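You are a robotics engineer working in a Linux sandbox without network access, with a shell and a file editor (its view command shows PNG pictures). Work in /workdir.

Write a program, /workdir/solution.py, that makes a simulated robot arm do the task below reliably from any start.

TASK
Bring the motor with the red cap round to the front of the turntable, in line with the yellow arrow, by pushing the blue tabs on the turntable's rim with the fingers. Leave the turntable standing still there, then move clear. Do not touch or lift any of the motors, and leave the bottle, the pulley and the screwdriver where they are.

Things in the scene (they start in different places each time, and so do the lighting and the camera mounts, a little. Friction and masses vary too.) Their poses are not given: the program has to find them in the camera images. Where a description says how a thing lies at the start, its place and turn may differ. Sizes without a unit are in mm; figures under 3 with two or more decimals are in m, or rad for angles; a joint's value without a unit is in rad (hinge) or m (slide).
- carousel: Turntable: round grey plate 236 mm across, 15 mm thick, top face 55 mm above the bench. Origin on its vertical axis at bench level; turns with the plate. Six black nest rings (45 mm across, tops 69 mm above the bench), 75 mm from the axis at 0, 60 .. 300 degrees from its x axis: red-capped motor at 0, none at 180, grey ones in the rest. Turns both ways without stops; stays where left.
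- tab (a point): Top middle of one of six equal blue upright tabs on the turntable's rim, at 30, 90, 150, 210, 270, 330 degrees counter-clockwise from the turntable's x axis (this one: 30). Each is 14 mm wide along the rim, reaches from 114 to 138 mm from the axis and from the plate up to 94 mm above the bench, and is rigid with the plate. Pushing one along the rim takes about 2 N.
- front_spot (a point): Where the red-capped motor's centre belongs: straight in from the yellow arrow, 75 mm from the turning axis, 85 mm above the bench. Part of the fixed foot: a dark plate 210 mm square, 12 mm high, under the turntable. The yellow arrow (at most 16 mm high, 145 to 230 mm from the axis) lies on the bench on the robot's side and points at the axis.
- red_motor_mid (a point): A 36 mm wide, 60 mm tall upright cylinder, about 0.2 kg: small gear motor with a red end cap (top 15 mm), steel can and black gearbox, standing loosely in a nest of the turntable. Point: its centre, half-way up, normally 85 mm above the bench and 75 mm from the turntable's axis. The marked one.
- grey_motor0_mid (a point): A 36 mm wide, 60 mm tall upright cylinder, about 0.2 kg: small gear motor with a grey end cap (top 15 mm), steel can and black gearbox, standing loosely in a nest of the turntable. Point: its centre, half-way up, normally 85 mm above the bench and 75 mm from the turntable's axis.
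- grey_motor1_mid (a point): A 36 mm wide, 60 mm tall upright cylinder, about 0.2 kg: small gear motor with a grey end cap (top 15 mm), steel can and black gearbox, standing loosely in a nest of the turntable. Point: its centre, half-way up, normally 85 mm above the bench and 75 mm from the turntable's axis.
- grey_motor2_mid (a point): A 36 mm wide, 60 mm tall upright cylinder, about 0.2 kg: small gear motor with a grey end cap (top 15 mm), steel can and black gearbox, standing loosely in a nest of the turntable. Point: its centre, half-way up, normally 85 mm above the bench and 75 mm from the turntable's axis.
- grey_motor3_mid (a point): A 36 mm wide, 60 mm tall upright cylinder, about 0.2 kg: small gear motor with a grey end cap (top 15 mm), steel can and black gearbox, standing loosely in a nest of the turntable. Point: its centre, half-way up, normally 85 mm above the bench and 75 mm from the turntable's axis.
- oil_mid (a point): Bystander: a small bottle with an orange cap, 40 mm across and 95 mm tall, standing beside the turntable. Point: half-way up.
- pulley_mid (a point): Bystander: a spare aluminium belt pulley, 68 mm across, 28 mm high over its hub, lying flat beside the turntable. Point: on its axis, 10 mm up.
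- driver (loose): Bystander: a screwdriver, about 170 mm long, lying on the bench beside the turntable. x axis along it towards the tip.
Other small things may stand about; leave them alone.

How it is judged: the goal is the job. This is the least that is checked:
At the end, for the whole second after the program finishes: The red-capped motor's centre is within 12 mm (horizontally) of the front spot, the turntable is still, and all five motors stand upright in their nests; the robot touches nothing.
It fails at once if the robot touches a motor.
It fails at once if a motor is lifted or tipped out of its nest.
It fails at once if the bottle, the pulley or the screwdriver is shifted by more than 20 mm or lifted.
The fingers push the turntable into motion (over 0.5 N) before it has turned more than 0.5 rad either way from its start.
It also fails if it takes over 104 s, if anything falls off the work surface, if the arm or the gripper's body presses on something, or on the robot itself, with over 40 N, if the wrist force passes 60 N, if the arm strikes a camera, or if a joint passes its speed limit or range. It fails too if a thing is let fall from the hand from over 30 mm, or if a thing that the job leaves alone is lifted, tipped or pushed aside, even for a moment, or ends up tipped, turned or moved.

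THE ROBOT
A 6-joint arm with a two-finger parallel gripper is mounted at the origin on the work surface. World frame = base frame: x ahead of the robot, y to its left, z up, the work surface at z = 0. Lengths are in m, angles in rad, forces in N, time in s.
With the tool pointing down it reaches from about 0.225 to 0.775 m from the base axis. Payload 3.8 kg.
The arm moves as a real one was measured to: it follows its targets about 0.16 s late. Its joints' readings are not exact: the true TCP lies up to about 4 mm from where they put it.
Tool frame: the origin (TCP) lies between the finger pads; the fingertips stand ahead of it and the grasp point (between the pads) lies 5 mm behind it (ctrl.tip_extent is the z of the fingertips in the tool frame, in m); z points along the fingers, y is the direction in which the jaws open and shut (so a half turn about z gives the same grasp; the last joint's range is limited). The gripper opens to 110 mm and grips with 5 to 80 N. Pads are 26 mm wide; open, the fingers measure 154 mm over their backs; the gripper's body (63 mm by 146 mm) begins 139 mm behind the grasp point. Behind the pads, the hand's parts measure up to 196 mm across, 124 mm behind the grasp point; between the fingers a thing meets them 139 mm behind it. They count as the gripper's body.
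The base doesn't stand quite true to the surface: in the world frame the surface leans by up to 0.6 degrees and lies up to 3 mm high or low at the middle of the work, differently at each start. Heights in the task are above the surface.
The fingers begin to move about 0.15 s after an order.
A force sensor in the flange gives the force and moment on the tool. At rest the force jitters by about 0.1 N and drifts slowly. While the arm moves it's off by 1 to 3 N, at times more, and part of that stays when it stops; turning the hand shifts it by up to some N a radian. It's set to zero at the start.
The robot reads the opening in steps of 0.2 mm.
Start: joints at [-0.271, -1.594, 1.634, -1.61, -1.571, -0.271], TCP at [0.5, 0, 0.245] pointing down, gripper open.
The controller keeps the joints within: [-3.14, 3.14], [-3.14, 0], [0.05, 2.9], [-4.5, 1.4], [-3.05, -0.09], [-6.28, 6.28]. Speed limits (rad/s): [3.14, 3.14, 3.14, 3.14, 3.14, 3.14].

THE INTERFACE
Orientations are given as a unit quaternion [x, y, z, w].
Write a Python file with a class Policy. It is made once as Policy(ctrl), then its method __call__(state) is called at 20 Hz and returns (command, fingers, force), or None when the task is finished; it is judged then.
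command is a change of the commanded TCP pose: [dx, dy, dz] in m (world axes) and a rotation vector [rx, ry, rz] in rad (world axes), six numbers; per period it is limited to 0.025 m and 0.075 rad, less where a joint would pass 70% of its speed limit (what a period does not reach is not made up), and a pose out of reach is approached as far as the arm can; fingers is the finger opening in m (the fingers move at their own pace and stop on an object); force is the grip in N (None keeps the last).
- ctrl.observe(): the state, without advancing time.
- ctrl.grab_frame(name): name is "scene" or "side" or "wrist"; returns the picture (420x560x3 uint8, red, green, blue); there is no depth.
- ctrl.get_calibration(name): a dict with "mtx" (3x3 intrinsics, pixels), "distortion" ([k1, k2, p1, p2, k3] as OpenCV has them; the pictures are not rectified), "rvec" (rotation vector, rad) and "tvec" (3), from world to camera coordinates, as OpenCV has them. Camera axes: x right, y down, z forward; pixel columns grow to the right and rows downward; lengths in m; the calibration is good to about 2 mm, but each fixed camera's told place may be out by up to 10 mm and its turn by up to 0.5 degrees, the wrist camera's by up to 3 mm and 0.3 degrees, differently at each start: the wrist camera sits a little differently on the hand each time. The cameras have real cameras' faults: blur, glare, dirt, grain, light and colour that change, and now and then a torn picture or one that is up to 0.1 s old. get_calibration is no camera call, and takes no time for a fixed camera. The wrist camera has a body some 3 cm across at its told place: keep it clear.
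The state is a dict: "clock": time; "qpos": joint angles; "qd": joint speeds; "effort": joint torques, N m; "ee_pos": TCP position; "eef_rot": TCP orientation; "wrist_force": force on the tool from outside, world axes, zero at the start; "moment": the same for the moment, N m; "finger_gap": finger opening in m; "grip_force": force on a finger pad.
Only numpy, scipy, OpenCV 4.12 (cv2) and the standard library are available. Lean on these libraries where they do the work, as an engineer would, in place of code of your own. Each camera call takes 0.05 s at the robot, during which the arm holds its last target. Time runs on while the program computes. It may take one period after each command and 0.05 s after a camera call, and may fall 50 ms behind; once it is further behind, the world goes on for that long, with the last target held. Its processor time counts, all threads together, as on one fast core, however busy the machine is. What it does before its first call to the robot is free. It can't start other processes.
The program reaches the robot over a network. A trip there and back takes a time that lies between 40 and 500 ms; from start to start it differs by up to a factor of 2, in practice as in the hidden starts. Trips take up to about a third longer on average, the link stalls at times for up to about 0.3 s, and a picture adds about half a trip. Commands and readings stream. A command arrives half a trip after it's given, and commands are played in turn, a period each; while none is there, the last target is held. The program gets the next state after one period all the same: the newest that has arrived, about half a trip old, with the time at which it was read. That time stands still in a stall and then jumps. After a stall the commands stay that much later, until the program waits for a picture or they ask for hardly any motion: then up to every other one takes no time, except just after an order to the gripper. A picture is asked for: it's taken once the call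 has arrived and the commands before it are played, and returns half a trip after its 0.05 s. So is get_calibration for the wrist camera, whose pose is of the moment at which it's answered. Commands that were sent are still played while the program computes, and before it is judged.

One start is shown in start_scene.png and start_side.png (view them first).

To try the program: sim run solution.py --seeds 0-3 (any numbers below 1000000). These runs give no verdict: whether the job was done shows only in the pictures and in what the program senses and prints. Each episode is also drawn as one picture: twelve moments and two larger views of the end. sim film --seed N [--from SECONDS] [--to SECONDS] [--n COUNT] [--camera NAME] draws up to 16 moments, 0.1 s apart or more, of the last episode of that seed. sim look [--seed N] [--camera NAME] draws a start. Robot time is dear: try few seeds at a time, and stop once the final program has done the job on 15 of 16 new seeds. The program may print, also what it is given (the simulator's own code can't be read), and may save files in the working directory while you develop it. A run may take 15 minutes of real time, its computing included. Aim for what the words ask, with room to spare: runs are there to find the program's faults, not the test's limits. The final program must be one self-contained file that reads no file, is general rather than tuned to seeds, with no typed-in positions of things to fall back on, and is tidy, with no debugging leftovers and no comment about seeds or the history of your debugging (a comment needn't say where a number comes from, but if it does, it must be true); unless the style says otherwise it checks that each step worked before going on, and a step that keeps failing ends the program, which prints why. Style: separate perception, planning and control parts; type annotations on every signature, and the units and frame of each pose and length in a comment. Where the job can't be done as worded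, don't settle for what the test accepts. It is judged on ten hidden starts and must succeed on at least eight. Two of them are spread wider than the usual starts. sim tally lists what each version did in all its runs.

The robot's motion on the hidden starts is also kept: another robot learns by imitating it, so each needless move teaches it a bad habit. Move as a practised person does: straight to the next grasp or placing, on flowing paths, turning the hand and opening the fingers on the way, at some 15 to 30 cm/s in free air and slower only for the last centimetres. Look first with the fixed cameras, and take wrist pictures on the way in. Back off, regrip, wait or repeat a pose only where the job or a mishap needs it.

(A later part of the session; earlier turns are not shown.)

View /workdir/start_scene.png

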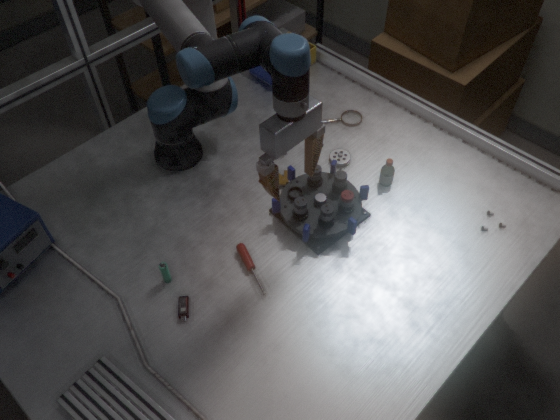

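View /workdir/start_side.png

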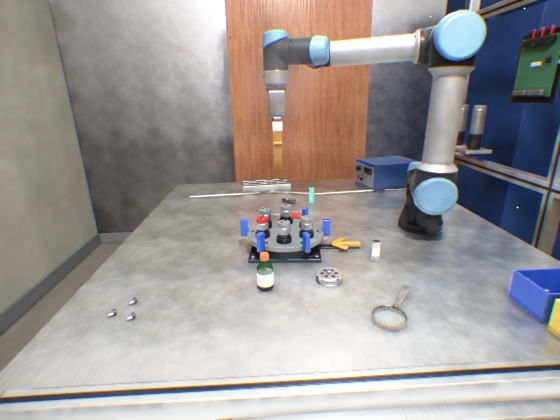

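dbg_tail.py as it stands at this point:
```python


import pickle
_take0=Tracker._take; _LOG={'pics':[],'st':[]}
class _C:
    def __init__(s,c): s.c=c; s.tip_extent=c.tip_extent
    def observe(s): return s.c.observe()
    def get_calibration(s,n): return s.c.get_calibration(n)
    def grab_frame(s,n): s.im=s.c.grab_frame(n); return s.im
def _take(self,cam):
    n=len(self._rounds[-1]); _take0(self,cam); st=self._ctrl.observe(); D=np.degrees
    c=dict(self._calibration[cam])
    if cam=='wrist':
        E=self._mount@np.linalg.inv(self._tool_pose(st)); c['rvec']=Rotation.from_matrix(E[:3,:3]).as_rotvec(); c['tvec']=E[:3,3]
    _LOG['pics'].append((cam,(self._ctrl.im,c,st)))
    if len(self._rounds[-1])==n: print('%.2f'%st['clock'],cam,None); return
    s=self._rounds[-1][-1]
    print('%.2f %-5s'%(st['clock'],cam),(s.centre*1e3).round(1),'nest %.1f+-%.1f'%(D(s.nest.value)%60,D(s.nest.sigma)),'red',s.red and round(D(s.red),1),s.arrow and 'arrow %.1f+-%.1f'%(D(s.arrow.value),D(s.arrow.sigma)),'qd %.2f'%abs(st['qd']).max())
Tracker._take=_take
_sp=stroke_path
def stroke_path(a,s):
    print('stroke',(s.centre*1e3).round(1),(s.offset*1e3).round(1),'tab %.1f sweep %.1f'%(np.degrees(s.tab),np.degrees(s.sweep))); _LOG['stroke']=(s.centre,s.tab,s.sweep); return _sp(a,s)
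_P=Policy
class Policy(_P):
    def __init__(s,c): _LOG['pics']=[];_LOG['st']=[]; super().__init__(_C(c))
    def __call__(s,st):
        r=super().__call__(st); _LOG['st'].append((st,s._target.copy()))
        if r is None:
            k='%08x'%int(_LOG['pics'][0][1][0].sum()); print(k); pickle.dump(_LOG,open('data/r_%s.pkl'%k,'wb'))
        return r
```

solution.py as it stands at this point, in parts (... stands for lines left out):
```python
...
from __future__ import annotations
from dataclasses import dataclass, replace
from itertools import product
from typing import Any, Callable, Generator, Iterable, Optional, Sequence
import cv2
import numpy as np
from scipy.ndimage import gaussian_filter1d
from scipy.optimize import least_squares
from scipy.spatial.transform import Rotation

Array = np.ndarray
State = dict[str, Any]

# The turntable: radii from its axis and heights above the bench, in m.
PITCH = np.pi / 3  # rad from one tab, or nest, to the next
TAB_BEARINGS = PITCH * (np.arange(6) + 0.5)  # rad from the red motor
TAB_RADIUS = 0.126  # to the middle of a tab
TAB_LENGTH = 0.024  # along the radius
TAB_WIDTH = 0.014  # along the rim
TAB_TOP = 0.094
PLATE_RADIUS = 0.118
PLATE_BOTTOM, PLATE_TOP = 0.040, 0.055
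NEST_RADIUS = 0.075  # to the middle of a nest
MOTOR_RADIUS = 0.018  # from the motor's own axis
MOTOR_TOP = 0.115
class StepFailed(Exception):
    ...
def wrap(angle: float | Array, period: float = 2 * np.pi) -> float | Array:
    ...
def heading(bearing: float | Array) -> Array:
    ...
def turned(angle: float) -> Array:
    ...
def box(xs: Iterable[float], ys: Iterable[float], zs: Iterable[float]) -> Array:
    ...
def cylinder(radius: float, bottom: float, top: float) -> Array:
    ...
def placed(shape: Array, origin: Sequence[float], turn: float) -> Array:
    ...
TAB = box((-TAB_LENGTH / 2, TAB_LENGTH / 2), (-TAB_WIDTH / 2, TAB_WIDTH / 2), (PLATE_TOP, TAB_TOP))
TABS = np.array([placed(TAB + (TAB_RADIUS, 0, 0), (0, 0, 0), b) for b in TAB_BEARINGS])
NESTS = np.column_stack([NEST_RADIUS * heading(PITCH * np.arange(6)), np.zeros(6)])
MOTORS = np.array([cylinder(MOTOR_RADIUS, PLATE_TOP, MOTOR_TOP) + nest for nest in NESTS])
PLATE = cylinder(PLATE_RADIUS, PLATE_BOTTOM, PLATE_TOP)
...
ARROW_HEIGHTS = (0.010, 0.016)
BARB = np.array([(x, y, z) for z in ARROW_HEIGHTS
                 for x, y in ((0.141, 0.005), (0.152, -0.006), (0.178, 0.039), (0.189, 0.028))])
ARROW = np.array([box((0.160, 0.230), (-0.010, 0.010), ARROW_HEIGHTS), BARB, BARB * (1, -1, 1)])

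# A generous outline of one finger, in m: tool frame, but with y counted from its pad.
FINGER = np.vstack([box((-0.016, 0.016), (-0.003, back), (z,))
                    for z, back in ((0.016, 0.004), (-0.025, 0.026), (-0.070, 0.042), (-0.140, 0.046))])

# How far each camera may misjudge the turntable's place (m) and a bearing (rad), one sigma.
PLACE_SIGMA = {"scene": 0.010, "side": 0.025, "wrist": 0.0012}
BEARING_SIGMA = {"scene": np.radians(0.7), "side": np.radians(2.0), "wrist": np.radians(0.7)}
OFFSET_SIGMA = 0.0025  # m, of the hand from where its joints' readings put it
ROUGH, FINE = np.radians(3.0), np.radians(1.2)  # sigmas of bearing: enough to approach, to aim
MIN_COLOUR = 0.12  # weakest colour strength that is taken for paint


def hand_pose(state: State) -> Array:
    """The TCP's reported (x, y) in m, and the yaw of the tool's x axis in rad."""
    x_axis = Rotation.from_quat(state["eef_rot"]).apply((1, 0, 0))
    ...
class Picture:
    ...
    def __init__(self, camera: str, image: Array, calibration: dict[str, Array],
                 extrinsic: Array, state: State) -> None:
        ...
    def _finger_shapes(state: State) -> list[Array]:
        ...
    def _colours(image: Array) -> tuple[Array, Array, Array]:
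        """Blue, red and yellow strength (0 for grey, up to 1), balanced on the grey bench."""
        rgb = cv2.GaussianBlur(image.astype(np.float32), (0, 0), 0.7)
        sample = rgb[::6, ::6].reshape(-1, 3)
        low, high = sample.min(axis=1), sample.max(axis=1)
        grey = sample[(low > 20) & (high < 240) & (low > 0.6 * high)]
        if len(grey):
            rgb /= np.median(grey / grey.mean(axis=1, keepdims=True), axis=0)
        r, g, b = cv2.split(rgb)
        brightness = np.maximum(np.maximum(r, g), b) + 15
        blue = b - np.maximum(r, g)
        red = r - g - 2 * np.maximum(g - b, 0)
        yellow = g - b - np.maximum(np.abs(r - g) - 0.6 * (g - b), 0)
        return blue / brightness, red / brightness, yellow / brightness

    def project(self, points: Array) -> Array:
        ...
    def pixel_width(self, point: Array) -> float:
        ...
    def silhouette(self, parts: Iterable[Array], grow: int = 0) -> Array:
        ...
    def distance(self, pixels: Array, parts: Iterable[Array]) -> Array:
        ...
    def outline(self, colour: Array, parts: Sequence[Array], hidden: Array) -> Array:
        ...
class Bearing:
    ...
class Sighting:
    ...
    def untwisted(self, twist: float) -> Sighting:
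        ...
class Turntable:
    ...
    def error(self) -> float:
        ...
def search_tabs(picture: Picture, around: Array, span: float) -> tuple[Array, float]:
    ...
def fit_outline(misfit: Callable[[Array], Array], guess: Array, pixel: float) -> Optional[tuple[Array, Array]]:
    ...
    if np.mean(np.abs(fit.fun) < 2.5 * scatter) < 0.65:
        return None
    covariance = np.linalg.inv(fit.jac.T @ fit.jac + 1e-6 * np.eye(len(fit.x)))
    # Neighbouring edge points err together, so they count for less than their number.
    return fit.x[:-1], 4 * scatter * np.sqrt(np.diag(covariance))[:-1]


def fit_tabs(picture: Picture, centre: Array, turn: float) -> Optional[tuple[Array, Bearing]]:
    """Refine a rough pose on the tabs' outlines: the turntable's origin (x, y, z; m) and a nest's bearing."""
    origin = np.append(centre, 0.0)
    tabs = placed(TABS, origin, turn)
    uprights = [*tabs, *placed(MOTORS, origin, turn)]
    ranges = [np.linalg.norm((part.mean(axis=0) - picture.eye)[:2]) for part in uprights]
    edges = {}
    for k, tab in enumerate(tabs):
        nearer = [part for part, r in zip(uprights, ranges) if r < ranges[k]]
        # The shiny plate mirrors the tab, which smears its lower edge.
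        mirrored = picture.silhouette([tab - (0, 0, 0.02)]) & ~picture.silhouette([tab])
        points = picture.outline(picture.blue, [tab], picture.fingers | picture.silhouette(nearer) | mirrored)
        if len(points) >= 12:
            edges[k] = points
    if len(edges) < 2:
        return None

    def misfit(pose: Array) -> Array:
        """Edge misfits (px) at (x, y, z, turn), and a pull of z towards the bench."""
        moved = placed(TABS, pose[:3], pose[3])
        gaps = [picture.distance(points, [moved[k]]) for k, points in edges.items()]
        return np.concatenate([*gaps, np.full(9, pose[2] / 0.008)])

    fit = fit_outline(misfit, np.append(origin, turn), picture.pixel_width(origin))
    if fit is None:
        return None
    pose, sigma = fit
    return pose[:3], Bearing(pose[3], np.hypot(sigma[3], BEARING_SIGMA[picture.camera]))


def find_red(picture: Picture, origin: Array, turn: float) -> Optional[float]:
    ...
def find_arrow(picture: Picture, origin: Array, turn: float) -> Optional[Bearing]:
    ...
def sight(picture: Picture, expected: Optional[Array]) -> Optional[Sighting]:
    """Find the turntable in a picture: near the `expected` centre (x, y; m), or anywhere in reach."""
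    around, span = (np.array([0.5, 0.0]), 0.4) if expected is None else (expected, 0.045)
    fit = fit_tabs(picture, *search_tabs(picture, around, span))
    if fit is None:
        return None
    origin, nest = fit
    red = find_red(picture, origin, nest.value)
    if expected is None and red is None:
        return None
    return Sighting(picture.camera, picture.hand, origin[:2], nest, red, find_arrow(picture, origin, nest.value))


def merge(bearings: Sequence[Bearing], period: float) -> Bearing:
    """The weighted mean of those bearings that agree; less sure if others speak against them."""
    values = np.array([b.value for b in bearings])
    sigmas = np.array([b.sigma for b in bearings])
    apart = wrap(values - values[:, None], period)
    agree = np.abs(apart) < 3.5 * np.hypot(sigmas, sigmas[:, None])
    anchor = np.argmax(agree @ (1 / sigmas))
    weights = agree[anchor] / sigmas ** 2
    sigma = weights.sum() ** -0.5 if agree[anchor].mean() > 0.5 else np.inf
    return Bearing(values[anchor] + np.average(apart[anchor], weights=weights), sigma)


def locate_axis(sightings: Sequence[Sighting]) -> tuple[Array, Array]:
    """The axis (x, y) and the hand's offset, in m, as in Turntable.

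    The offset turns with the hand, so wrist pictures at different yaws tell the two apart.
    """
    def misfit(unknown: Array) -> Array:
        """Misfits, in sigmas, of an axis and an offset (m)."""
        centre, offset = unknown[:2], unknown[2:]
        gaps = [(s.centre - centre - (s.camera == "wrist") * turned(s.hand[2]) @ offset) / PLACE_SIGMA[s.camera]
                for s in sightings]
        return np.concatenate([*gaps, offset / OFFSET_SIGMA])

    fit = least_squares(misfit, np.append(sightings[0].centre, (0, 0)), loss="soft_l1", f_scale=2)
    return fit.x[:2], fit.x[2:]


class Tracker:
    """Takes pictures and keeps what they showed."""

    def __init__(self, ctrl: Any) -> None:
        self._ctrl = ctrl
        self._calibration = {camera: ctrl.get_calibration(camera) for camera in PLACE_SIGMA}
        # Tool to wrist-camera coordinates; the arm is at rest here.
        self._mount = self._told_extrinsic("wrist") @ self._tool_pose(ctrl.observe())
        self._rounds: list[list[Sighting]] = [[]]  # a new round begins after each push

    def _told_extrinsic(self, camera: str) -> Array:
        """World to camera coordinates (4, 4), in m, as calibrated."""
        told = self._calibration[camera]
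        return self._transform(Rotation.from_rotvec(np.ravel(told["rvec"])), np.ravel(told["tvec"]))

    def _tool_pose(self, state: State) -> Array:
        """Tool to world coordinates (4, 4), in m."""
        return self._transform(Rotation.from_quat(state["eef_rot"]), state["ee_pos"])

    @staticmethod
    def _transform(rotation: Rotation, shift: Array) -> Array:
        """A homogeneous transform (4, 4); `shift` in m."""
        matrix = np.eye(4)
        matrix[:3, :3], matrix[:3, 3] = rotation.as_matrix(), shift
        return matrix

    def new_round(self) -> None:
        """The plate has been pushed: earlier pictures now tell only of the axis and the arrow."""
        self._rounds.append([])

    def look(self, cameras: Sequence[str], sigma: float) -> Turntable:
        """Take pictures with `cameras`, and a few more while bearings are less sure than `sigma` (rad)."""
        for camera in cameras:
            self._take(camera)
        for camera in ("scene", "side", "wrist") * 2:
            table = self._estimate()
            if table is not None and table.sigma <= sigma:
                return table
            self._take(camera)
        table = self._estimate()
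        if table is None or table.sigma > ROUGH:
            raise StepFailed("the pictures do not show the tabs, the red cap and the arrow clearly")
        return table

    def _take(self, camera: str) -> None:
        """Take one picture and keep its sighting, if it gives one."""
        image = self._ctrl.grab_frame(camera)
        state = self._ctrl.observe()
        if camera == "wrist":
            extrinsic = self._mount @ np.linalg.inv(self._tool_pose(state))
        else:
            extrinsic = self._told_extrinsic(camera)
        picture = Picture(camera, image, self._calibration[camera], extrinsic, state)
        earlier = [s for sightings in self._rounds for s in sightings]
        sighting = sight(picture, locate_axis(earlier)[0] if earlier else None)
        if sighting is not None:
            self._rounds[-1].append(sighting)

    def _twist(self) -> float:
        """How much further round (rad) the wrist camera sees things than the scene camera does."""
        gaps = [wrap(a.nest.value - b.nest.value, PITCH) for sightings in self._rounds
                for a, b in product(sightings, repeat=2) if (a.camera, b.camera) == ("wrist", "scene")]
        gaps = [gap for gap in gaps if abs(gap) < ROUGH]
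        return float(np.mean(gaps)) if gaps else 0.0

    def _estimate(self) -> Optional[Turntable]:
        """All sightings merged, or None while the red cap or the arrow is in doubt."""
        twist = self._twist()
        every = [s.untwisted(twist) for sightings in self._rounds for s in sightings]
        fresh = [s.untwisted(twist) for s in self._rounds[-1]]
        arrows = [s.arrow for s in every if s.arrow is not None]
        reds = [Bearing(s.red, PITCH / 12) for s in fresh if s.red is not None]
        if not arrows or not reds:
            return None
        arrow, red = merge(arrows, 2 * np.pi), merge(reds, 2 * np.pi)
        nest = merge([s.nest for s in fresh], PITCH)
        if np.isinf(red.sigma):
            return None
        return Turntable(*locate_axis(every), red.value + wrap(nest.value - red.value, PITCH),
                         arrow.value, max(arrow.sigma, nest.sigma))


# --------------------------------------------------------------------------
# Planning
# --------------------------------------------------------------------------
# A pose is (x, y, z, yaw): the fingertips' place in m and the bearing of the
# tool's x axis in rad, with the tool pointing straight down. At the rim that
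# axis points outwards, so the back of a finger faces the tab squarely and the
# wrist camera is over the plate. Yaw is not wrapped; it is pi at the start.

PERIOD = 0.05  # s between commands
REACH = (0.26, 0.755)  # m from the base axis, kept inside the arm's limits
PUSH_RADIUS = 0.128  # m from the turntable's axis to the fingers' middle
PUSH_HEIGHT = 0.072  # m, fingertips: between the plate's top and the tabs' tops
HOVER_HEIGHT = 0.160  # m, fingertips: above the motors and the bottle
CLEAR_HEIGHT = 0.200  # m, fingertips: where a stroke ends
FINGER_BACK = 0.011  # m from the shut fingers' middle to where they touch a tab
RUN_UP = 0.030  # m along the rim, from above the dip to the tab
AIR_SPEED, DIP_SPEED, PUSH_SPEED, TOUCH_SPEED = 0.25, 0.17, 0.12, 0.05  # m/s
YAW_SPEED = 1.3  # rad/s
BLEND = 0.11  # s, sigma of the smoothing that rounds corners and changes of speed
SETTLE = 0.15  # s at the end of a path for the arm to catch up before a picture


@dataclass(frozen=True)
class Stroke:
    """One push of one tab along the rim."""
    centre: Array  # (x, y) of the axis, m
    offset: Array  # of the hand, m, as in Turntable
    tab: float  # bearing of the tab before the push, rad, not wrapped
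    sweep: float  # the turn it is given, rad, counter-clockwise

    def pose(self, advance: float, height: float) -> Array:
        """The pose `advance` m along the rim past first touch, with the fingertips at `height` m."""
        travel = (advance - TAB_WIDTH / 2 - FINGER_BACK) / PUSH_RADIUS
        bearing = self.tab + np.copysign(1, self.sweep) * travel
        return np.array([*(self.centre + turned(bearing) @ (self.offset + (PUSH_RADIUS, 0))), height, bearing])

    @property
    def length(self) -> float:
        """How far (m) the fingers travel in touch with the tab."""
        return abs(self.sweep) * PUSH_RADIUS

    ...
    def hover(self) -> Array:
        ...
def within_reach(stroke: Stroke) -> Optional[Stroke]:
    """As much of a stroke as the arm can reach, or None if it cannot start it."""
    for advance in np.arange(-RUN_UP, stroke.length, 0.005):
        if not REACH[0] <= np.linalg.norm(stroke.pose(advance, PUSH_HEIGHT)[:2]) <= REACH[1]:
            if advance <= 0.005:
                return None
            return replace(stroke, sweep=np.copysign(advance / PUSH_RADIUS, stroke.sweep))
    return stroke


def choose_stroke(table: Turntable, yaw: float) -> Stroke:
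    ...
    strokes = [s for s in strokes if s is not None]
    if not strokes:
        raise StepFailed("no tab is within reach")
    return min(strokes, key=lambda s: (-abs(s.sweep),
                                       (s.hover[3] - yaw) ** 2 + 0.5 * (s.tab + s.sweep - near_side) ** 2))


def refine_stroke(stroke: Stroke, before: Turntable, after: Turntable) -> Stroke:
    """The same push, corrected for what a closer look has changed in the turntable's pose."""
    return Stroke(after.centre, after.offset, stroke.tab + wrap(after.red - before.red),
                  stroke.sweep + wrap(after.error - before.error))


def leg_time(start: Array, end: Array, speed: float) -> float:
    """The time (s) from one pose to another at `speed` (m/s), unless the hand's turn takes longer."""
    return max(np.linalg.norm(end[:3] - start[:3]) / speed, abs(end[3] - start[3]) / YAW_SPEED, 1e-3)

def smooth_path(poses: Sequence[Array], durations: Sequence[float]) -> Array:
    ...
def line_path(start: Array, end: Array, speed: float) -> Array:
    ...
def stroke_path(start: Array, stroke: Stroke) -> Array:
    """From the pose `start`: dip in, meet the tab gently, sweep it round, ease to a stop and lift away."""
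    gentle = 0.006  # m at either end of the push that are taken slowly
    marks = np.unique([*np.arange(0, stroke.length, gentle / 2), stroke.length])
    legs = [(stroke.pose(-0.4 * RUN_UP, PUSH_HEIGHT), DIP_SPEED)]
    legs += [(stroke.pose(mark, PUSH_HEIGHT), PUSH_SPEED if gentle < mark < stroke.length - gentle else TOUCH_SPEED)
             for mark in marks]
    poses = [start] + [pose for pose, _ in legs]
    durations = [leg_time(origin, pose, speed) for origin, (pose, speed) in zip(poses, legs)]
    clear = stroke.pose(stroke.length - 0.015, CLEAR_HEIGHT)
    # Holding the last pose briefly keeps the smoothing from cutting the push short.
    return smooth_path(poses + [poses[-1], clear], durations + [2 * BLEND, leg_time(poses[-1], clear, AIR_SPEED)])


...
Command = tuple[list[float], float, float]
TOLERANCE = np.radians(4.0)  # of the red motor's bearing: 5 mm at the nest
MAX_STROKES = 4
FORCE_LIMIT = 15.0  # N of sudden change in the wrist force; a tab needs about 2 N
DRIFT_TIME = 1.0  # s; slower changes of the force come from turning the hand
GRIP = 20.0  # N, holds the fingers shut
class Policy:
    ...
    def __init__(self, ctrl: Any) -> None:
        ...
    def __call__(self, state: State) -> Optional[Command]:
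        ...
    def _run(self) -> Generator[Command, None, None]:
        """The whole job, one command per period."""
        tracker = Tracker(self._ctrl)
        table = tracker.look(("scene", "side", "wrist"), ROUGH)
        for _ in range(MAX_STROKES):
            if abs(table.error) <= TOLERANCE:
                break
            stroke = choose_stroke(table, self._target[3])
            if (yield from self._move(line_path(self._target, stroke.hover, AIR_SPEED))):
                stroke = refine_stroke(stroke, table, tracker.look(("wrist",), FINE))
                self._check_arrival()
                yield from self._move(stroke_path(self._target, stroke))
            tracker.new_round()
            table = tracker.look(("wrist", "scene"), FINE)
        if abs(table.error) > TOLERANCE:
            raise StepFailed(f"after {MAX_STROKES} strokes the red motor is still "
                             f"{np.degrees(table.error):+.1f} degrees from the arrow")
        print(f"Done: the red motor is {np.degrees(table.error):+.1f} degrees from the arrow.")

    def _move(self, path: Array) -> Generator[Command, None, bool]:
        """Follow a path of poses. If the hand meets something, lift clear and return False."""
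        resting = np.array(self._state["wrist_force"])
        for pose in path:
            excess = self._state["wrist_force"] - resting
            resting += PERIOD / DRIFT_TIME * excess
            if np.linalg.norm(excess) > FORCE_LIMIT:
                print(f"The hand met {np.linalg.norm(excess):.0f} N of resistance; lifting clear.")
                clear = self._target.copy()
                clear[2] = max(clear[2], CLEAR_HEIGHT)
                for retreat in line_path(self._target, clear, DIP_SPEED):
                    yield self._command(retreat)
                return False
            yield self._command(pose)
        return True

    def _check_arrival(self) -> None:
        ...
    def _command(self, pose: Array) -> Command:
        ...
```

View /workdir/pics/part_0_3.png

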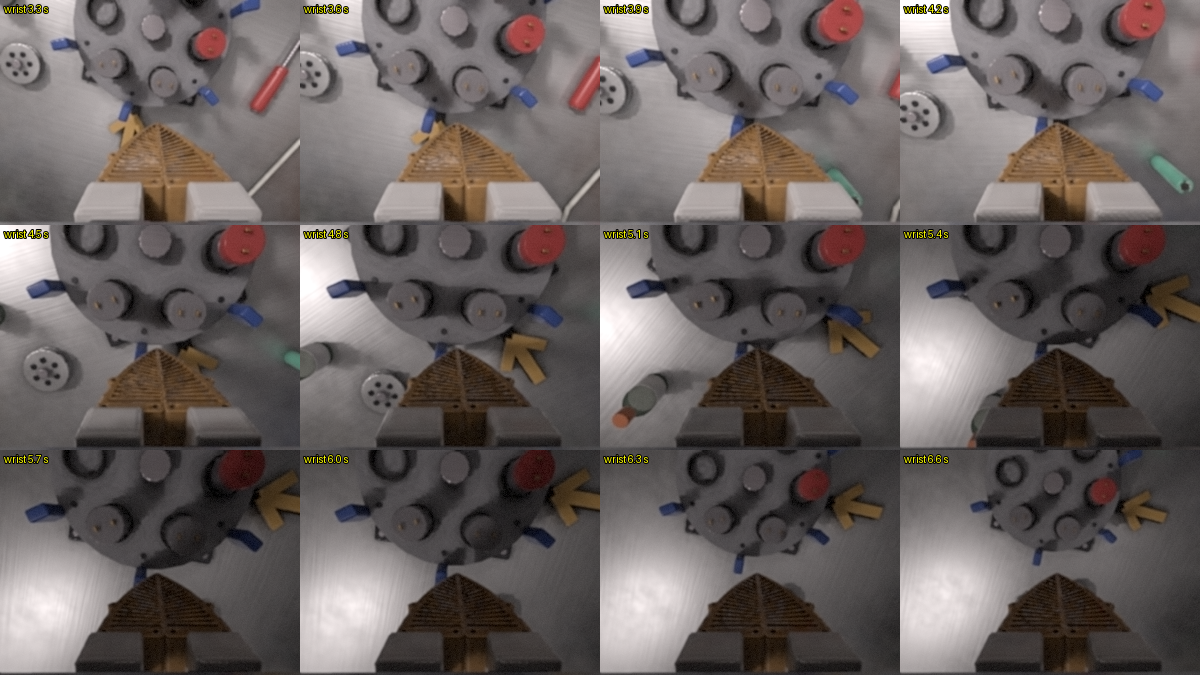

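```bash
cd /workdir; python3 - <<'E'
def sub(s,a,b):
    assert s.count(a)==1,(s.count(a),a); return s.replace(a,b)
s=open('perc.py').read()
s=sub(s,'''def fit_tabs(picture: Picture, centre: Array, turn: float) -> Optional[tuple[Array, Bearing]]:
    """Refine a rough pose on the tabs' outlines: the turntable's origin (x, y, z; m) and a nest's bearing."""''',
'''def fit_tabs(picture: Picture, centre: Array, turn: float, needed: int) -> Optional[tuple[Array, Bearing]]:
    """Refine a rough pose on the outlines of at least `needed` tabs.

    Gives the turntable's origin (x, y, z; m) and a nest's bearing.
    """''')
s=sub(s,"len(edges) < 2","len(edges) < needed")
s=sub(s,'''    around, span = (np.array([0.5, 0.0]), 0.4) if expected is None else (expected, 0.045)
    fit = fit_tabs(picture, *search_tabs(picture, around, span))
    if fit is None:
        return None
    origin, nest = fit
    red = find_red(picture, origin, nest.value)
    if expected is None and red is None:
        return None
    return Sighting(picture.camera, picture.hand, origin[:2], nest, red, find_arrow(picture, origin, nest.value))
''','''    if expected is None:
        ahead = np.array([np.mean(REACH), 0.0])
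        fit = fit_tabs(picture, *search_tabs(picture, ahead, span=0.4), needed=4)
    else:
        fit = fit_tabs(picture, *search_tabs(picture, expected, span=0.045), needed=2)
    if fit is None:
        return None
    origin, nest = fit
    return Sighting(picture.camera, picture.hand, origin[:2], nest,
                    find_red(picture, origin, nest.value), find_arrow(picture, origin, nest.value))
''')
s=sub(s,'''        for camera in cameras:
            self._take(camera)
''','''        for camera in cameras:
            if not self._take(camera) and camera == "wrist":
                self._take(camera)  # only this camera places the axis finely
''')
s=sub(s,'''    def _take(self, camera: str) -> None:
        """Take one picture and keep its sighting, if it gives one."""''','''    def _take(self, camera: str) -> bool:
        """Take one picture and keep its sighting; False if it gives none."""''')
s=sub(s,'''            self._rounds[-1].append(sighting)
''','''            self._rounds[-1].append(sighting)
        return sighting is not None
''')
open('perc.py','w').write(s)
s=open('plan.py').read()
R="REACH = (0.26, 0.755)  # m from the base axis, kept inside the arm's limits\n"
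s=sub(s,R,"")
h=open('head.py').read(); h=sub(h,"# The turntable: radii",R+"\n# The turntable: radii"); open('head.py','w').write(h)
s=sub(s,"PUSH_HEIGHT = 0.072  # m, fingertips: between the plate's top and the tabs' tops\n","PUSH_HEIGHT = 0.074  # m, fingertips as a push ends: between the plate's top and the tabs' tops\nCLIMB = 0.015  # m of rise per m pushed, so the tapered fingers never wedge down on the tab\n")
s=sub(s,"FINGER_BACK = 0.011  # m from the shut fingers' middle to where they touch a tab","FINGER_BACK = 0.0085  # m by which the shut fingers' middle trails the face of a pushed tab")
s=sub(s,"RUN_UP = 0.030","RUN_UP = 0.035")
s=sub(s,'''    @property
    def length(''','''    def push_pose(self, advance: float) -> Array:
        """The pose `advance` m along the rim past first touch, down among the tabs."""
        return self.pose(advance, PUSH_HEIGHT - CLIMB * (self.length - advance))

    @property
    def length(''')
s=s.replace("stroke.pose(advance, PUSH_HEIGHT)","stroke.push_pose(advance)").replace("stroke.pose(-0.4 * RUN_UP, PUSH_HEIGHT)","stroke.push_pose(-RUN_UP / 2)").replace("stroke.pose(mark, PUSH_HEIGHT)","stroke.push_pose(mark)")
open('plan.py','w').write(s)
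s=open('dbg_tail.py').read()
s=s.replace("cam,None); return","cam,None); return False").replace("abs(st['qd']).max())","abs(st['qd']).max()); return True")
open('dbg_tail.py','w').write(s)
E
cat head.py perc.py > t0.py; cat head.py perc.py plan.py > solution.py; cat solution.py dbg_tail.py > dbg.py
cat > t5.py <<'E'
import pickle,glob,collections
from solution import *
cv2.setNumThreads(1)
rng=np.random.default_rng(0)
def tear(im):
    im=im.copy(); r=rng.integers(60,300); im[r:]=np.roll(im[r:],rng.choice([-1,1])*rng.integers(3,20),1); return im
def dirt(im):
    m=np.zeros(im.shape[:2],np.float32)
    for _ in range(25): cv2.circle(m,(int(rng.integers(560)),int(rng.integers(420))),int(rng.integers(8,25)),.85,-1)
    m=cv2.GaussianBlur(m,(0,0),4)[...,None]; return im*(1-m)+m*90
M={'clean':lambda i:i,'dark':lambda i:i*.45+rng.normal(0,3,i.shape),'noise':lambda i:i+rng.normal(0,10,i.shape),
 'blur':lambda i:cv2.GaussianBlur(i,(0,0),1.4),'haze':lambda i:i*.6+70,'bright':lambda i:i*1.7,'warm':lambda i:i*(1.2,1,.75),'cold':lambda i:i*(.8,1,1.25),'tear':tear,'dirt':dirt,'noscene':None,'nowrist':None}
class C:
    def __init__(s,d,m): s.d=d;s.m=m;s.n=0
    def get_calibration(s,n): return s.d[n][1]
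    def observe(s): return s.d['wrist'][2]
    def grab_frame(s,n):
        s.n+=1; im=s.d[n][0]
        if s.m=='no'+n: return im*0
        return np.clip((M[s.m] or M['clean'])(im),0,255).astype(np.uint8)
D=[pickle.load(open(f,'rb')) for f in sorted(glob.glob('data/s_*'))]; ref={}
for m in M:
    o=[]
    for i,d in enumerate(D):
        c=C(d,m)
        try: t=Tracker(c).look(('scene','side','wrist'),ROUGH)
        except StepFailed: o.append('FAIL'); continue
        r=ref.setdefault(i,t); o.append('%.0f/%.1f%s'%(1e3*np.linalg.norm(t.centre-r.centre),np.degrees(wrap(t.error-r.error)),'*'*(c.n-3)))
    print('%-8s'%m,*o)
n=collections.Counter(); mx=0; my=0
for _ in range(1500):
    c=np.array([rng.uniform(.38,.74),rng.uniform(-.28,.28)]); t=Turntable(c,np.zeros(2),rng.uniform(0,6.3),np.pi+rng.uniform(-1,1),0); k=0; p=np.array([.5,0,.231,np.pi])
    while abs(t.error)>.07 and k<5:
        s=choose_stroke(t,p[3]); P=np.vstack([[p],line_path(p,s.hover,AIR_SPEED),stroke_path(s.hover,s)]); p=P[-1]; t=replace(t,red=t.red+s.sweep); k+=1
        d=np.diff(P,axis=0); mx=max(mx,np.linalg.norm(d[:,:3],axis=1).max()); my=max(my,abs(d[:,3]).max())
    n[k]+=1
print(n,mx,my)
E
OMP_NUM_THREADS=1 python3 -W error t5.py
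```

```text
clean    0/0.0 0/0.0 0/0.0 0/0.0 0/0.0 0/0.0 0/0.0 0/0.0 0/0.0 0/0.0 0/0.0 0/0.0 0/0.0 0/0.0
dark     0/-0.2 0/0.5 0/1.0 0/0.7 0/0.1 0/-0.1 0/0.2 0/0.2 1/0.0 0/-0.2 0/0.2 0/-0.1 0/-0.2 0/-0.1
noise    0/0.0 0/0.3 1/0.7 1/1.0 0/0.2 0/0.1 0/0.1 0/-0.0 0/-0.1 0/0.4 1/0.0 0/-0.2 1/-0.0 0/0.2
blur     1/-0.0 0/0.3 1/0.4 0/0.0 0/0.0 0/0.0 0/-0.1 0/0.1 0/0.1 0/-0.1 0/0.1 0/0.1 0/-0.6 0/0.0
haze     FAIL 2/-1.2 3/1.3 3/-14.8** 0/0.1 1/-0.2 1/0.1 2/-0.2 FAIL 1/-3.2 1/-0.2 0/-0.2 1/-0.1 0/0.1
bright   0/-0.0 0/-0.0 0/-0.0 0/0.4 0/-0.4 0/0.1 0/-0.0 0/1.0 1/0.1 0/-0.1 0/0.0 0/0.1 0/-0.0 1/-0.0
warm     0/-0.0 0/0.0 0/0.1 1/0.4 0/0.1 0/0.1 0/-0.0 0/0.1 0/-0.1 0/-0.0 0/0.0 0/-0.0 0/-0.1 0/-0.0
cold     0/-0.0 0/0.0 0/0.9 0/0.4 5/-0.4* 0/0.1 0/-0.0 0/-0.1 0/0.0 0/0.0 0/0.0 0/0.0 0/-0.4 0/0.0
tear     1/0.1** 0/0.2 4/-0.1 38/-1.7* 4/-0.8 8/0.3* 11/-2.6 2/-3.3 5/-0.3 1/-2.7 2/0.7 3/-1.5 2/0.2 1/0.3
dirt     0/-0.0* 0/-0.0 1/0.5 1/0.5* 0/0.0 0/-0.1 0/-0.0 0/0.0 1/0.1 0/-0.0 0/-0.1 1/0.1 1/-0.2 0/0.1
noscene  FAIL 1/-1.6 3/0.1 3/-3.5 3/0.0 1/-0.2 1/0.1 2/-0.0 2/0.2 1/0.1 2/-0.0 2/2.9 3/-0.1 1/-0.2
nowrist  7/-0.0* 10/0.0* 3/1.0* 12/-0.0* 6/-0.3* 7/0.1* 12/-0.1* 7/-0.1* 10/-0.2* 5/0.2* 15/0.3* 1/0.0* 7/0.6* 8/0.3*
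Counter({1: 1430, 2: 40, 0: 30}) 0.012500000000000127 0.06500000000000128
Exception ignored in: <_io.FileIO name='data/s_038e273a.pkl' mode='rb' closefd=True>
Traceback (most recent call last):
  File "/workdir/t5.py", line 21, in <module>
    D=[pickle.load(open(f,'rb')) for f in sorted(glob.glob('data/s_*'))]; ref={}
ResourceWarning: unclosed file <_io.BufferedReader name='data/s_038e273a.pkl'>
Exception ignored in: <_io.FileIO name='data/s_0395c3e5.pkl' mode='rb' closefd=True>
Traceback (most recent call last):
  File "/workdir/t5.py", line 21, in <module>
    D=[pickle.load(open(f,'rb')) for f in sorted(glob.glob('data/s_*'))]; ref={}
ResourceWarning: unclosed file <_io.BufferedReader name='data/s_0395c3e5.pkl'>
Exception ignored in: <_io.FileIO name='data/s_03987bd1.pkl' mode='rb' closefd=True>
Traceback (most recent call last):
  File "/workdir/t5.py", line 21, in <module>
    D=[pickle.load(open(f,'rb')) for f in sorted(glob.glob('data/s_*'))]; ref={}
ResourceWarning: unclosed file <_io.BufferedReader name='data/s_03987bd1.pkl'>
Exception ignored in: <_io.FileIO name='data/s_03a18bfe.pkl' mode='rb' closefd=True>
Traceback (most recent call last):
  File "/workdir/t5.py", line 21, in <module>
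    D=[pickle.load(open(f,'rb')) for f in sorted(glob.glob('data/s_*'))]; ref={}
ResourceWarning: unclosed file <_io.BufferedReader name='data/s_03a18bfe.pkl'>
Exception ignored in: <_io.FileIO name='data/s_03d5c0c6.pkl' mode='rb' closefd=True>
Traceback (most recent call last):
  File "/workdir/t5.py", line 21, in <module>
    D=[pickle.load(open(f,'rb')) for f in sorted(glob.glob('data/s_*'))]; ref={}
ResourceWarning: unclosed file <_io.BufferedReader name='data/s_03d5c0c6.pkl'>
Exception ignored in: <_io.FileIO name='data/s_03e92d5a.pkl' mode='rb' closefd=True>
Traceback (most recent call last):
  File "/workdir/t5.py", line 21, in <module>
    D=[pickle.load(open(f,'rb')) for f in sorted(glob.glob('data/s_*'))]; ref={}
ResourceWarning: unclosed file <_io.BufferedReader name='data/s_03e92d5a.pkl'>
Exception ignored in: <_io.FileIO name='data/s_03ed4108.pkl' mode='rb' closefd=True>
Traceback (most recent call last):
  File "/workdir/t5.py", line 21, in <module>
    D=[pickle.load(open(f,'rb')) for f in sorted(glob.glob('data/s_*'))]; ref={}
ResourceWarning: unclosed file <_io.BufferedReader name='data/s_03ed4108.pkl'>
Exception ignored in: <_io.FileIO name='data/s_040a53a1.pkl' mode='rb' closefd=True>
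Traceback (most recent call last):
  File "/workdir/t5.py", line 21, in <module>
    D=[pickle.load(open(f,'rb')) for f in sorted(glob.glob('data/s_*'))]; ref={}
ResourceWarning: unclosed file <_io.BufferedReader name='data/s_040a53a1.pkl'>
Exception ignored in: <_io.FileIO name='data/s_043ec599.pkl' mode='rb' closefd=True>
Traceback (most recent call last):
  File "/workdir/t5.py", line 21, in <module>
    D=[pickle.load(open(f,'rb')) for f in sorted(glob.glob('data/s_*'))]; ref={}
ResourceWarning: unclosed file <_io.BufferedReader name='data/s_043ec599.pkl'>
Exception ignored in: <_io.FileIO name='data/s_0457c361.pkl' mode='rb' closefd=True>
Traceback (most recent call last):
  File "/workdir/t5.py", line 21, in <module>
    D=[pickle.load(open(f,'rb')) for f in sorted(glob.glob('data/s_*'))]; ref={}
ResourceWarning: unclosed file <_io.BufferedReader name='data/s_0457c361.pkl'>
Exception ignored in: <_io.FileIO name='data/s_04b94b35.pkl' mode='rb' closefd=True>
Traceback (most recent call last):
  File "/workdir/t5.py", line 21, in <module>
    D=[pickle.load(open(f,'rb')) for f in sorted(glob.glob('data/s_*'))]; ref={}
ResourceWarning: unclosed file <_io.BufferedReader name='data/s_04b94b35.pkl'>
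Exception ignored in: <_io.FileIO name='data/s_04df54e6.pkl' mode='rb' closefd=True>
Traceback (most recent call last):
  File "/workdir/t5.py", line 21, in <module>
    D=[pickle.load(open(f,'rb')) for f in sorted(glob.glob('data/s_*'))]; ref={}
ResourceWarning: unclosed file <_io.BufferedReader name='data/s_04df54e6.pkl'>
Exception ignored in: <_io.FileIO name='data/s_05028ff5.pkl' mode='rb' closefd=True>
Traceback (most recent call last):
  File "/workdir/t5.py", line 21, in <module>
    D=[pickle.load(open(f,'rb')) for f in sorted(glob.glob('data/s_*'))]; ref={}
ResourceWarning: unclosed file <_io.BufferedReader name='data/s_05028ff5.pkl'>
Exception ignored in: <_io.FileIO name='data/s_0513d43a.pkl' mode='rb' closefd=True>
Traceback (most recent call last):
  File "/workdir/t5.py", line 21, in <module>
    D=[pickle.load(open(f,'rb')) for f in sorted(glob.glob('data/s_*'))]; ref={}
ResourceWarning: unclosed file <_io.BufferedReader name='data/s_0513d43a.pkl'>
```

```bash
cd /workdir; python3 - <<'E'
def sub(s,a,b):
    assert s.count(a)==1,(s.count(a),a); return s.replace(a,b)
s=open('perc.py').read()
s=sub(s,'''        sample = rgb[::6, ::6].reshape(-1, 3)
''','''        veil = np.percentile(rgb[10:-10:3, 10:-10:3, 1], 0.5)  # glare lifts even the darkest parts
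        rgb = np.maximum(rgb - max(veil - 15, 0), 0).astype(np.float32)
        sample = rgb[::6, ::6].reshape(-1, 3)
''')
s=sub(s,'''    anchor = np.argmax(agree @ (1 / sigmas))
''','''    support = agree @ (1 / sigmas) / np.sum(1 / sigmas)
    anchor = np.argmax(support)
''')
s=sub(s,"agree[anchor].mean() > 0.5","support[anchor] > 0.6")
s=sub(s,'"""The weighted mean of those bearings that agree; less sure if others speak against them."""','"""The weighted mean of the bearings that agree (modulo `period`); infinitely unsure if too few do."""')
a=s.index("    def look("); b=s.index("    def _take(")
s=s[:a]+'''    def look(self, cameras: Sequence[str], sigma: float) -> Optional[Turntable]:
        """Take pictures with `cameras`, and a few more while bearings are less sure than `sigma` (rad).

        None if the turntable's pose stays in doubt.
        """
        for camera in cameras:
            if not self._take(camera) and camera == "wrist":
                self._take(camera)  # only this camera places the axis finely
        table = self._estimate()
        for camera in CAMERAS:
            if table is not None and table.sigma <= sigma:
                break
            self._take(camera)
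            table = self._estimate()
        return table if table is not None and table.sigma <= ROUGH else None

'''+s[b:]
s=sub(s,'keep its sighting; False if it gives none."""','keep its sighting; False if it gives none, or a surprising one."""')
s=sub(s,'''        sighting = sight(picture, locate_axis(earlier)[0] if earlier else None)
        if sighting is not None:
            self._rounds[-1].append(sighting)
        return sighting is not None
''','''        expected = locate_axis(earlier)[0] if earlier else None
        sighting = sight(picture, expected)
        if sighting is None:
            return False
        self._rounds[-1].append(sighting)
        return expected is None or np.linalg.norm(sighting.centre - expected) < SURPRISE
''')
s=sub(s,"for camera in PLACE_SIGMA}","for camera in CAMERAS}")
s=sub(s,"# How far each camera",'CAMERAS = ("scene", "side", "wrist")\n# How far each camera')
s=sub(s,"ROUGH, FINE =","SURPRISE = 0.015  # m; a wrist picture that shifts the axis further is taken again\nROUGH, FINE =")
open('perc.py','w').write(s)

s=open('plan.py').read()
s=sub(s,"FINGER_BACK =","SURVEY_HEIGHT = 0.330  # m, fingertips: out of the fixed cameras' way\nFINGER_BACK =")
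s=sub(s,'''def refine_stroke(stroke: Stroke, before: Turntable, after: Turntable) -> Stroke:
    """The same push, corrected for what a closer look has changed in the turntable's pose."""
    return Stroke(after.centre, after.offset, stroke.tab + wrap(after.red - before.red),
                  stroke.sweep + wrap(after.error - before.error))
''','''def refine_stroke(stroke: Stroke, before: Turntable, after: Turntable) -> Optional[Stroke]:
    """The same push, corrected by a closer look; None if that has changed too much to go on with it."""
    refined = Stroke(after.centre, after.offset, stroke.tab + wrap(after.red - before.red),
                     stroke.sweep + wrap(after.error - before.error))
    shift = np.linalg.norm(refined.hover[:2] - stroke.hover[:2])
    return refined if shift < 0.03 and abs(refined.length - stroke.length) < 0.02 else None


def survey_pose(pose: Array) -> Array:
    """A pose above `pose` and nearer the base, where the hand hides less of the turntable."""
    distance = np.linalg.norm(pose[:2])
    return np.array([*(pose[:2] * max(distance - 0.08, REACH[0]) / distance), SURVEY_HEIGHT, pose[3]])
''')
a=s.index("        table = tracker.look((\"scene\""); b=s.index("        if abs(table.error) > TOLERANCE:")
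s=s[:a]+'''        table = yield from self._survey(tracker, CAMERAS, ROUGH)
        for _ in range(MAX_STROKES):
            if abs(table.error) <= TOLERANCE:
                break
            yield from self._push(tracker, table)
            tracker.new_round()
            table = yield from self._survey(tracker, ("wrist", "scene"), FINE)
'''+s[b:]
s=sub(s,'''    def _move(''','''    def _survey(self, tracker: Tracker, cameras: Sequence[str], sigma: float) -> Generator[Command, None, Turntable]:
        """Find the turntable's pose, drawing the hand back only if the view from here will not do."""
        table = tracker.look(cameras, sigma)
        if table is None:
            yield from self._move(line_path(self._target, survey_pose(self._target), AIR_SPEED))
            table = tracker.look(CAMERAS, sigma)
        if table is None:
            raise StepFailed("the pictures do not show the tabs, the red cap and the arrow clearly")
        return table

    def _push(self, tracker: Tracker, table: Turntable) -> Generator[Command, None, None]:
        """Go to a tab, aim with a wrist picture on the way in, and push; break off if anything is amiss."""
        stroke = choose_stroke(table, self._target[3])
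        if not (yield from self._move(line_path(self._target, stroke.hover, AIR_SPEED))):
            return
        closer = tracker.look(("wrist",), FINE)
        self._check_arrival()
        aimed = closer and refine_stroke(stroke, table, closer)
        if aimed is None:
            print("The close look does not bear out the plan; planning again.")
            return
        yield from self._move(stroke_path(self._target, aimed))

    def _move(''')
s=sub(s,"after {MAX_STROKES} strokes","after {MAX_STROKES} tries")
open('plan.py','w').write(s)
s=open('dbg_tail.py').read()
s=s.replace("; _take0(self,cam);","; ok=_take0(self,cam);").replace("return True","return ok")
open('dbg_tail.py','w').write(s)
s=open('t5.py').read()
s=s.replace("        except StepFailed: o.append('FAIL'); continue","        finally: pass\n        if t is None: o.append('NONE'); continue").replace("range(1500)","range(100)")
open('t5.py','w').write(s)
E
cat head.py perc.py > t0.py; cat head.py perc.py plan.py > solution.py; cat solution.py dbg_tail.py > dbg.py; OMP_NUM_THREADS=1 python3 t5.py
sim run dbg.py --seeds 7-10 | grep -v -e drawn -e printed
```

```text
clean    0/0.0 0/0.0 0/0.0 0/0.0 0/0.0 0/0.0 0/0.0 0/0.0 0/0.0 0/0.0 0/0.0* 0/0.0 0/0.0 0/0.0
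dark     1/-0.2 0/0.5 0/0.9 0/0.5 0/0.2 0/-0.1 0/0.3 0/0.1 1/-0.0 0/-0.2 0/0.1* 0/0.4 0/-0.2 0/-0.0
noise    0/0.1 0/-0.0 0/-0.2 2/0.4 1/0.3 0/0.3 0/0.2 0/-0.1 1/0.0 0/-0.4 0/0.1* 1/0.1 0/-0.7 1/0.1
blur     0/0.0 0/0.3 1/0.3 0/0.1 0/0.1 0/0.0 0/0.2 0/0.0 0/0.1 0/-0.1 0/-0.0* 0/0.1 0/-0.5 0/-0.1
haze     0/0.0 0/-0.1 0/-0.0 0/0.1 0/0.1 0/-0.0 0/0.1 0/-0.0 0/0.0 0/-0.2 0/-0.1* 0/0.2 0/-0.1 0/0.1
bright   0/-0.2 0/-0.0 0/-0.1 0/0.3 1/0.3 0/0.1 0/0.2 0/1.0 1/0.1 0/-0.2 0/-0.0* 0/0.1 0/-0.3 2/0.2
warm     0/-0.1 0/0.0 0/0.3 1/0.1 0/0.3 0/-0.0 0/-0.0 0/0.1 0/0.0 0/0.2 0/0.1* 0/0.2 1/-0.1 0/0.1
cold     0/-0.0 0/0.0 0/0.6 0/0.2 6/-0.2* 0/0.1 1/0.4 0/-0.1 0/0.0 0/0.1 0/-0.0* 0/-0.1 0/-0.4 0/0.2
tear     4/-0.3* 6/0.2* 3/0.2* 5/0.3* 2/0.2* 0/-3.5* 8/0.8* 6/-0.7* 2/0.1 3/-0.8* 49/1.2* 4/-1.3* 3/-0.3* 2/-0.7*
dirt     0/-0.1 0/0.0 0/-0.0 2/0.2 1/-0.1 0/0.1 0/0.1 0/0.0 1/0.1 0/-0.1 0/0.0* 1/-0.1 1/0.1 0/0.0
noscene  NONE 1/-1.7* 3/0.1 3/-2.0* 3/0.3 1/-0.3 1/0.2* 2/-0.1 2/0.1* 1/0.1 2/-0.0* 2/3.0 3/-0.1 1/-0.1
nowrist  8/-0.0* 10/0.0* 3/1.0* 12/-0.0* 5/-0.5* 6/0.1* 11/-0.1* 6/-0.1* 10/-0.2* 5/0.1* 15/0.4* 1/0.0* 8/0.5* 8/0.2*
Counter({1: 93, 0: 4, 2: 3}) 0.012500000000000084 0.06500000000000128
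seed 7: ran (8.3 s, 0.14 s of it while the program computed)
  peaks (forces smoothed over 0.04 s; joint_speed as a share of its limit): {'wrist_N': 3.34, 'joint_speed': 0.37}
    0.35 scene [586.9 115.9] nest 30.8+-0.8 red 90.8 arrow 180.2+-1.0 qd 0.00
    0.57 side  [597.7 102.8] nest 32.0+-2.2 red 92.0 arrow 179.2+-2.2 qd 0.00
    0.78 wrist [586.8 111.4] nest 32.2+-0.7 red 92.2 arrow 182.4+-0.8 qd 0.00
    2.43 wrist [591. 111.] nest 32.2+-0.7 red 92.2 arrow 182.2+-0.7 qd 0.02
    stroke [588.9 108.8] [-0.8 -0.1] tab 180.8 sweep 89.8
    6.76 wrist [586.9 108.5] nest 2.1+-0.7 red 182.1 arrow 182.6+-0.7 qd 0.01
    6.95 scene [588.  114.1] nest 1.2+-0.9 red None arrow 179.9+-0.9 qd 0.00
    Done: the red motor is -0.2 degrees from the arrow.
    03d6577d
seed 8: ran (10.45 s, 0.05 s of it while the program computed)
  peaks (forces smoothed over 0.04 s; joint_speed as a share of its limit): {'wrist_N': 3.61, 'joint_speed': 0.42}
    0.41 scene [534.8  93.4] nest 30.4+-0.8 red 330.4 arrow 186.6+-1.1 qd 0.00
    0.68 side  [519.9  84.5] nest 30.5+-2.2 red 330.5 arrow 187.1+-2.2 qd 0.00
    0.94 wrist [518.5 102.5] nest 31.3+-0.7 red 331.3 arrow 187.0+-0.7 qd 0.00
    1.19 wrist [518.5 102.5] nest 31.3+-0.7 red 331.3 arrow 187.0+-0.7 qd 0.00
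    3.38 wrist [517.9 101.2] nest 31.8+-0.7 red 331.8 arrow 187.5+-0.7 qd 0.03
    stroke [520.9 101.4] [ 0.6 -0.7] tab 240.4 sweep -144.2
    8.81 wrist [523.5 100.2] nest 6.9+-0.7 red 186.9 arrow 186.5+-0.7 qd 0.01
    9.08 scene [535.2  92.9] nest 6.1+-0.8 red 186.1 arrow 186.3+-0.8 qd 0.00
    Done: the red motor is +0.1 degrees from the arrow.
    04ca2644
seed 9: ran (7.76 s, 0.15 s of it while the program computed)
  peaks (forces smoothed over 0.04 s; joint_speed as a share of its limit): {'wrist_N': 3.8, 'joint_speed': 0.37}
    0.34 scene [ 547.4 -116.9] nest 16.2+-0.8 red 136.2 arrow 199.6+-0.8 qd 0.00
    0.57 side  [ 563.6 -117.3] nest 16.9+-2.3 red 136.9 arrow 197.8+-2.6 qd 0.00
    0.83 wrist [ 555.4 -128.2] nest 17.3+-0.7 red 137.3 None qd 0.00
    2.27 wrist [ 553.9 -127.2] nest 17.0+-0.7 red 137.0 arrow 200.1+-0.7 qd 0.01
    stroke [ 552.8 -128.3] [-0.3  0.7] tab 166.2 sweep 63.1
    6.13 wrist [ 554.2 -124.3] nest 21.4+-0.7 red 201.4 arrow 200.2+-0.7 qd 0.01
    6.35 scene [ 546.5 -116.8] nest 20.2+-0.8 red 200.2 arrow 199.7+-0.8 qd 0.00
    Done: the red motor is -0.9 degrees from the arrow.
    03a12da9
seed 10: ran (8.88 s, 0.07 s of it while the program computed)
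  peaks (forces smoothed over 0.04 s; joint_speed as a share of its limit): {'wrist_N': 3.21, 'joint_speed': 0.45}
    0.43 scene [590.2 -30.2] nest 0.5+-0.9 red 60.5 arrow 144.9+-0.9 qd 0.00
    0.70 side  [588.5 -85.2] nest 1.1+-2.2 red None None qd 0.00
    1.12 wrist [582.8 -42.4] nest 1.9+-0.7 red 61.9 arrow 146.3+-0.7 qd 0.00
    2.77 wrist [586.5 -43.6] nest 1.5+-0.7 red 61.5 arrow 145.8+-0.7 qd 0.02
    stroke [582.6 -46.1] [ 0.1 -1.7] tab 150.6 sweep 84.3
    7.22 wrist [579.9 -42.8] nest 24.8+-0.7 red 144.8 arrow 146.2+-0.7 qd 0.01
    7.51 scene [592.2 -33.5] nest 24.0+-1.0 red 144.0 arrow 144.5+-0.8 qd 0.00
    Done: the red motor is +1.1 degrees from the arrow.
    03e8d849
4 run
```

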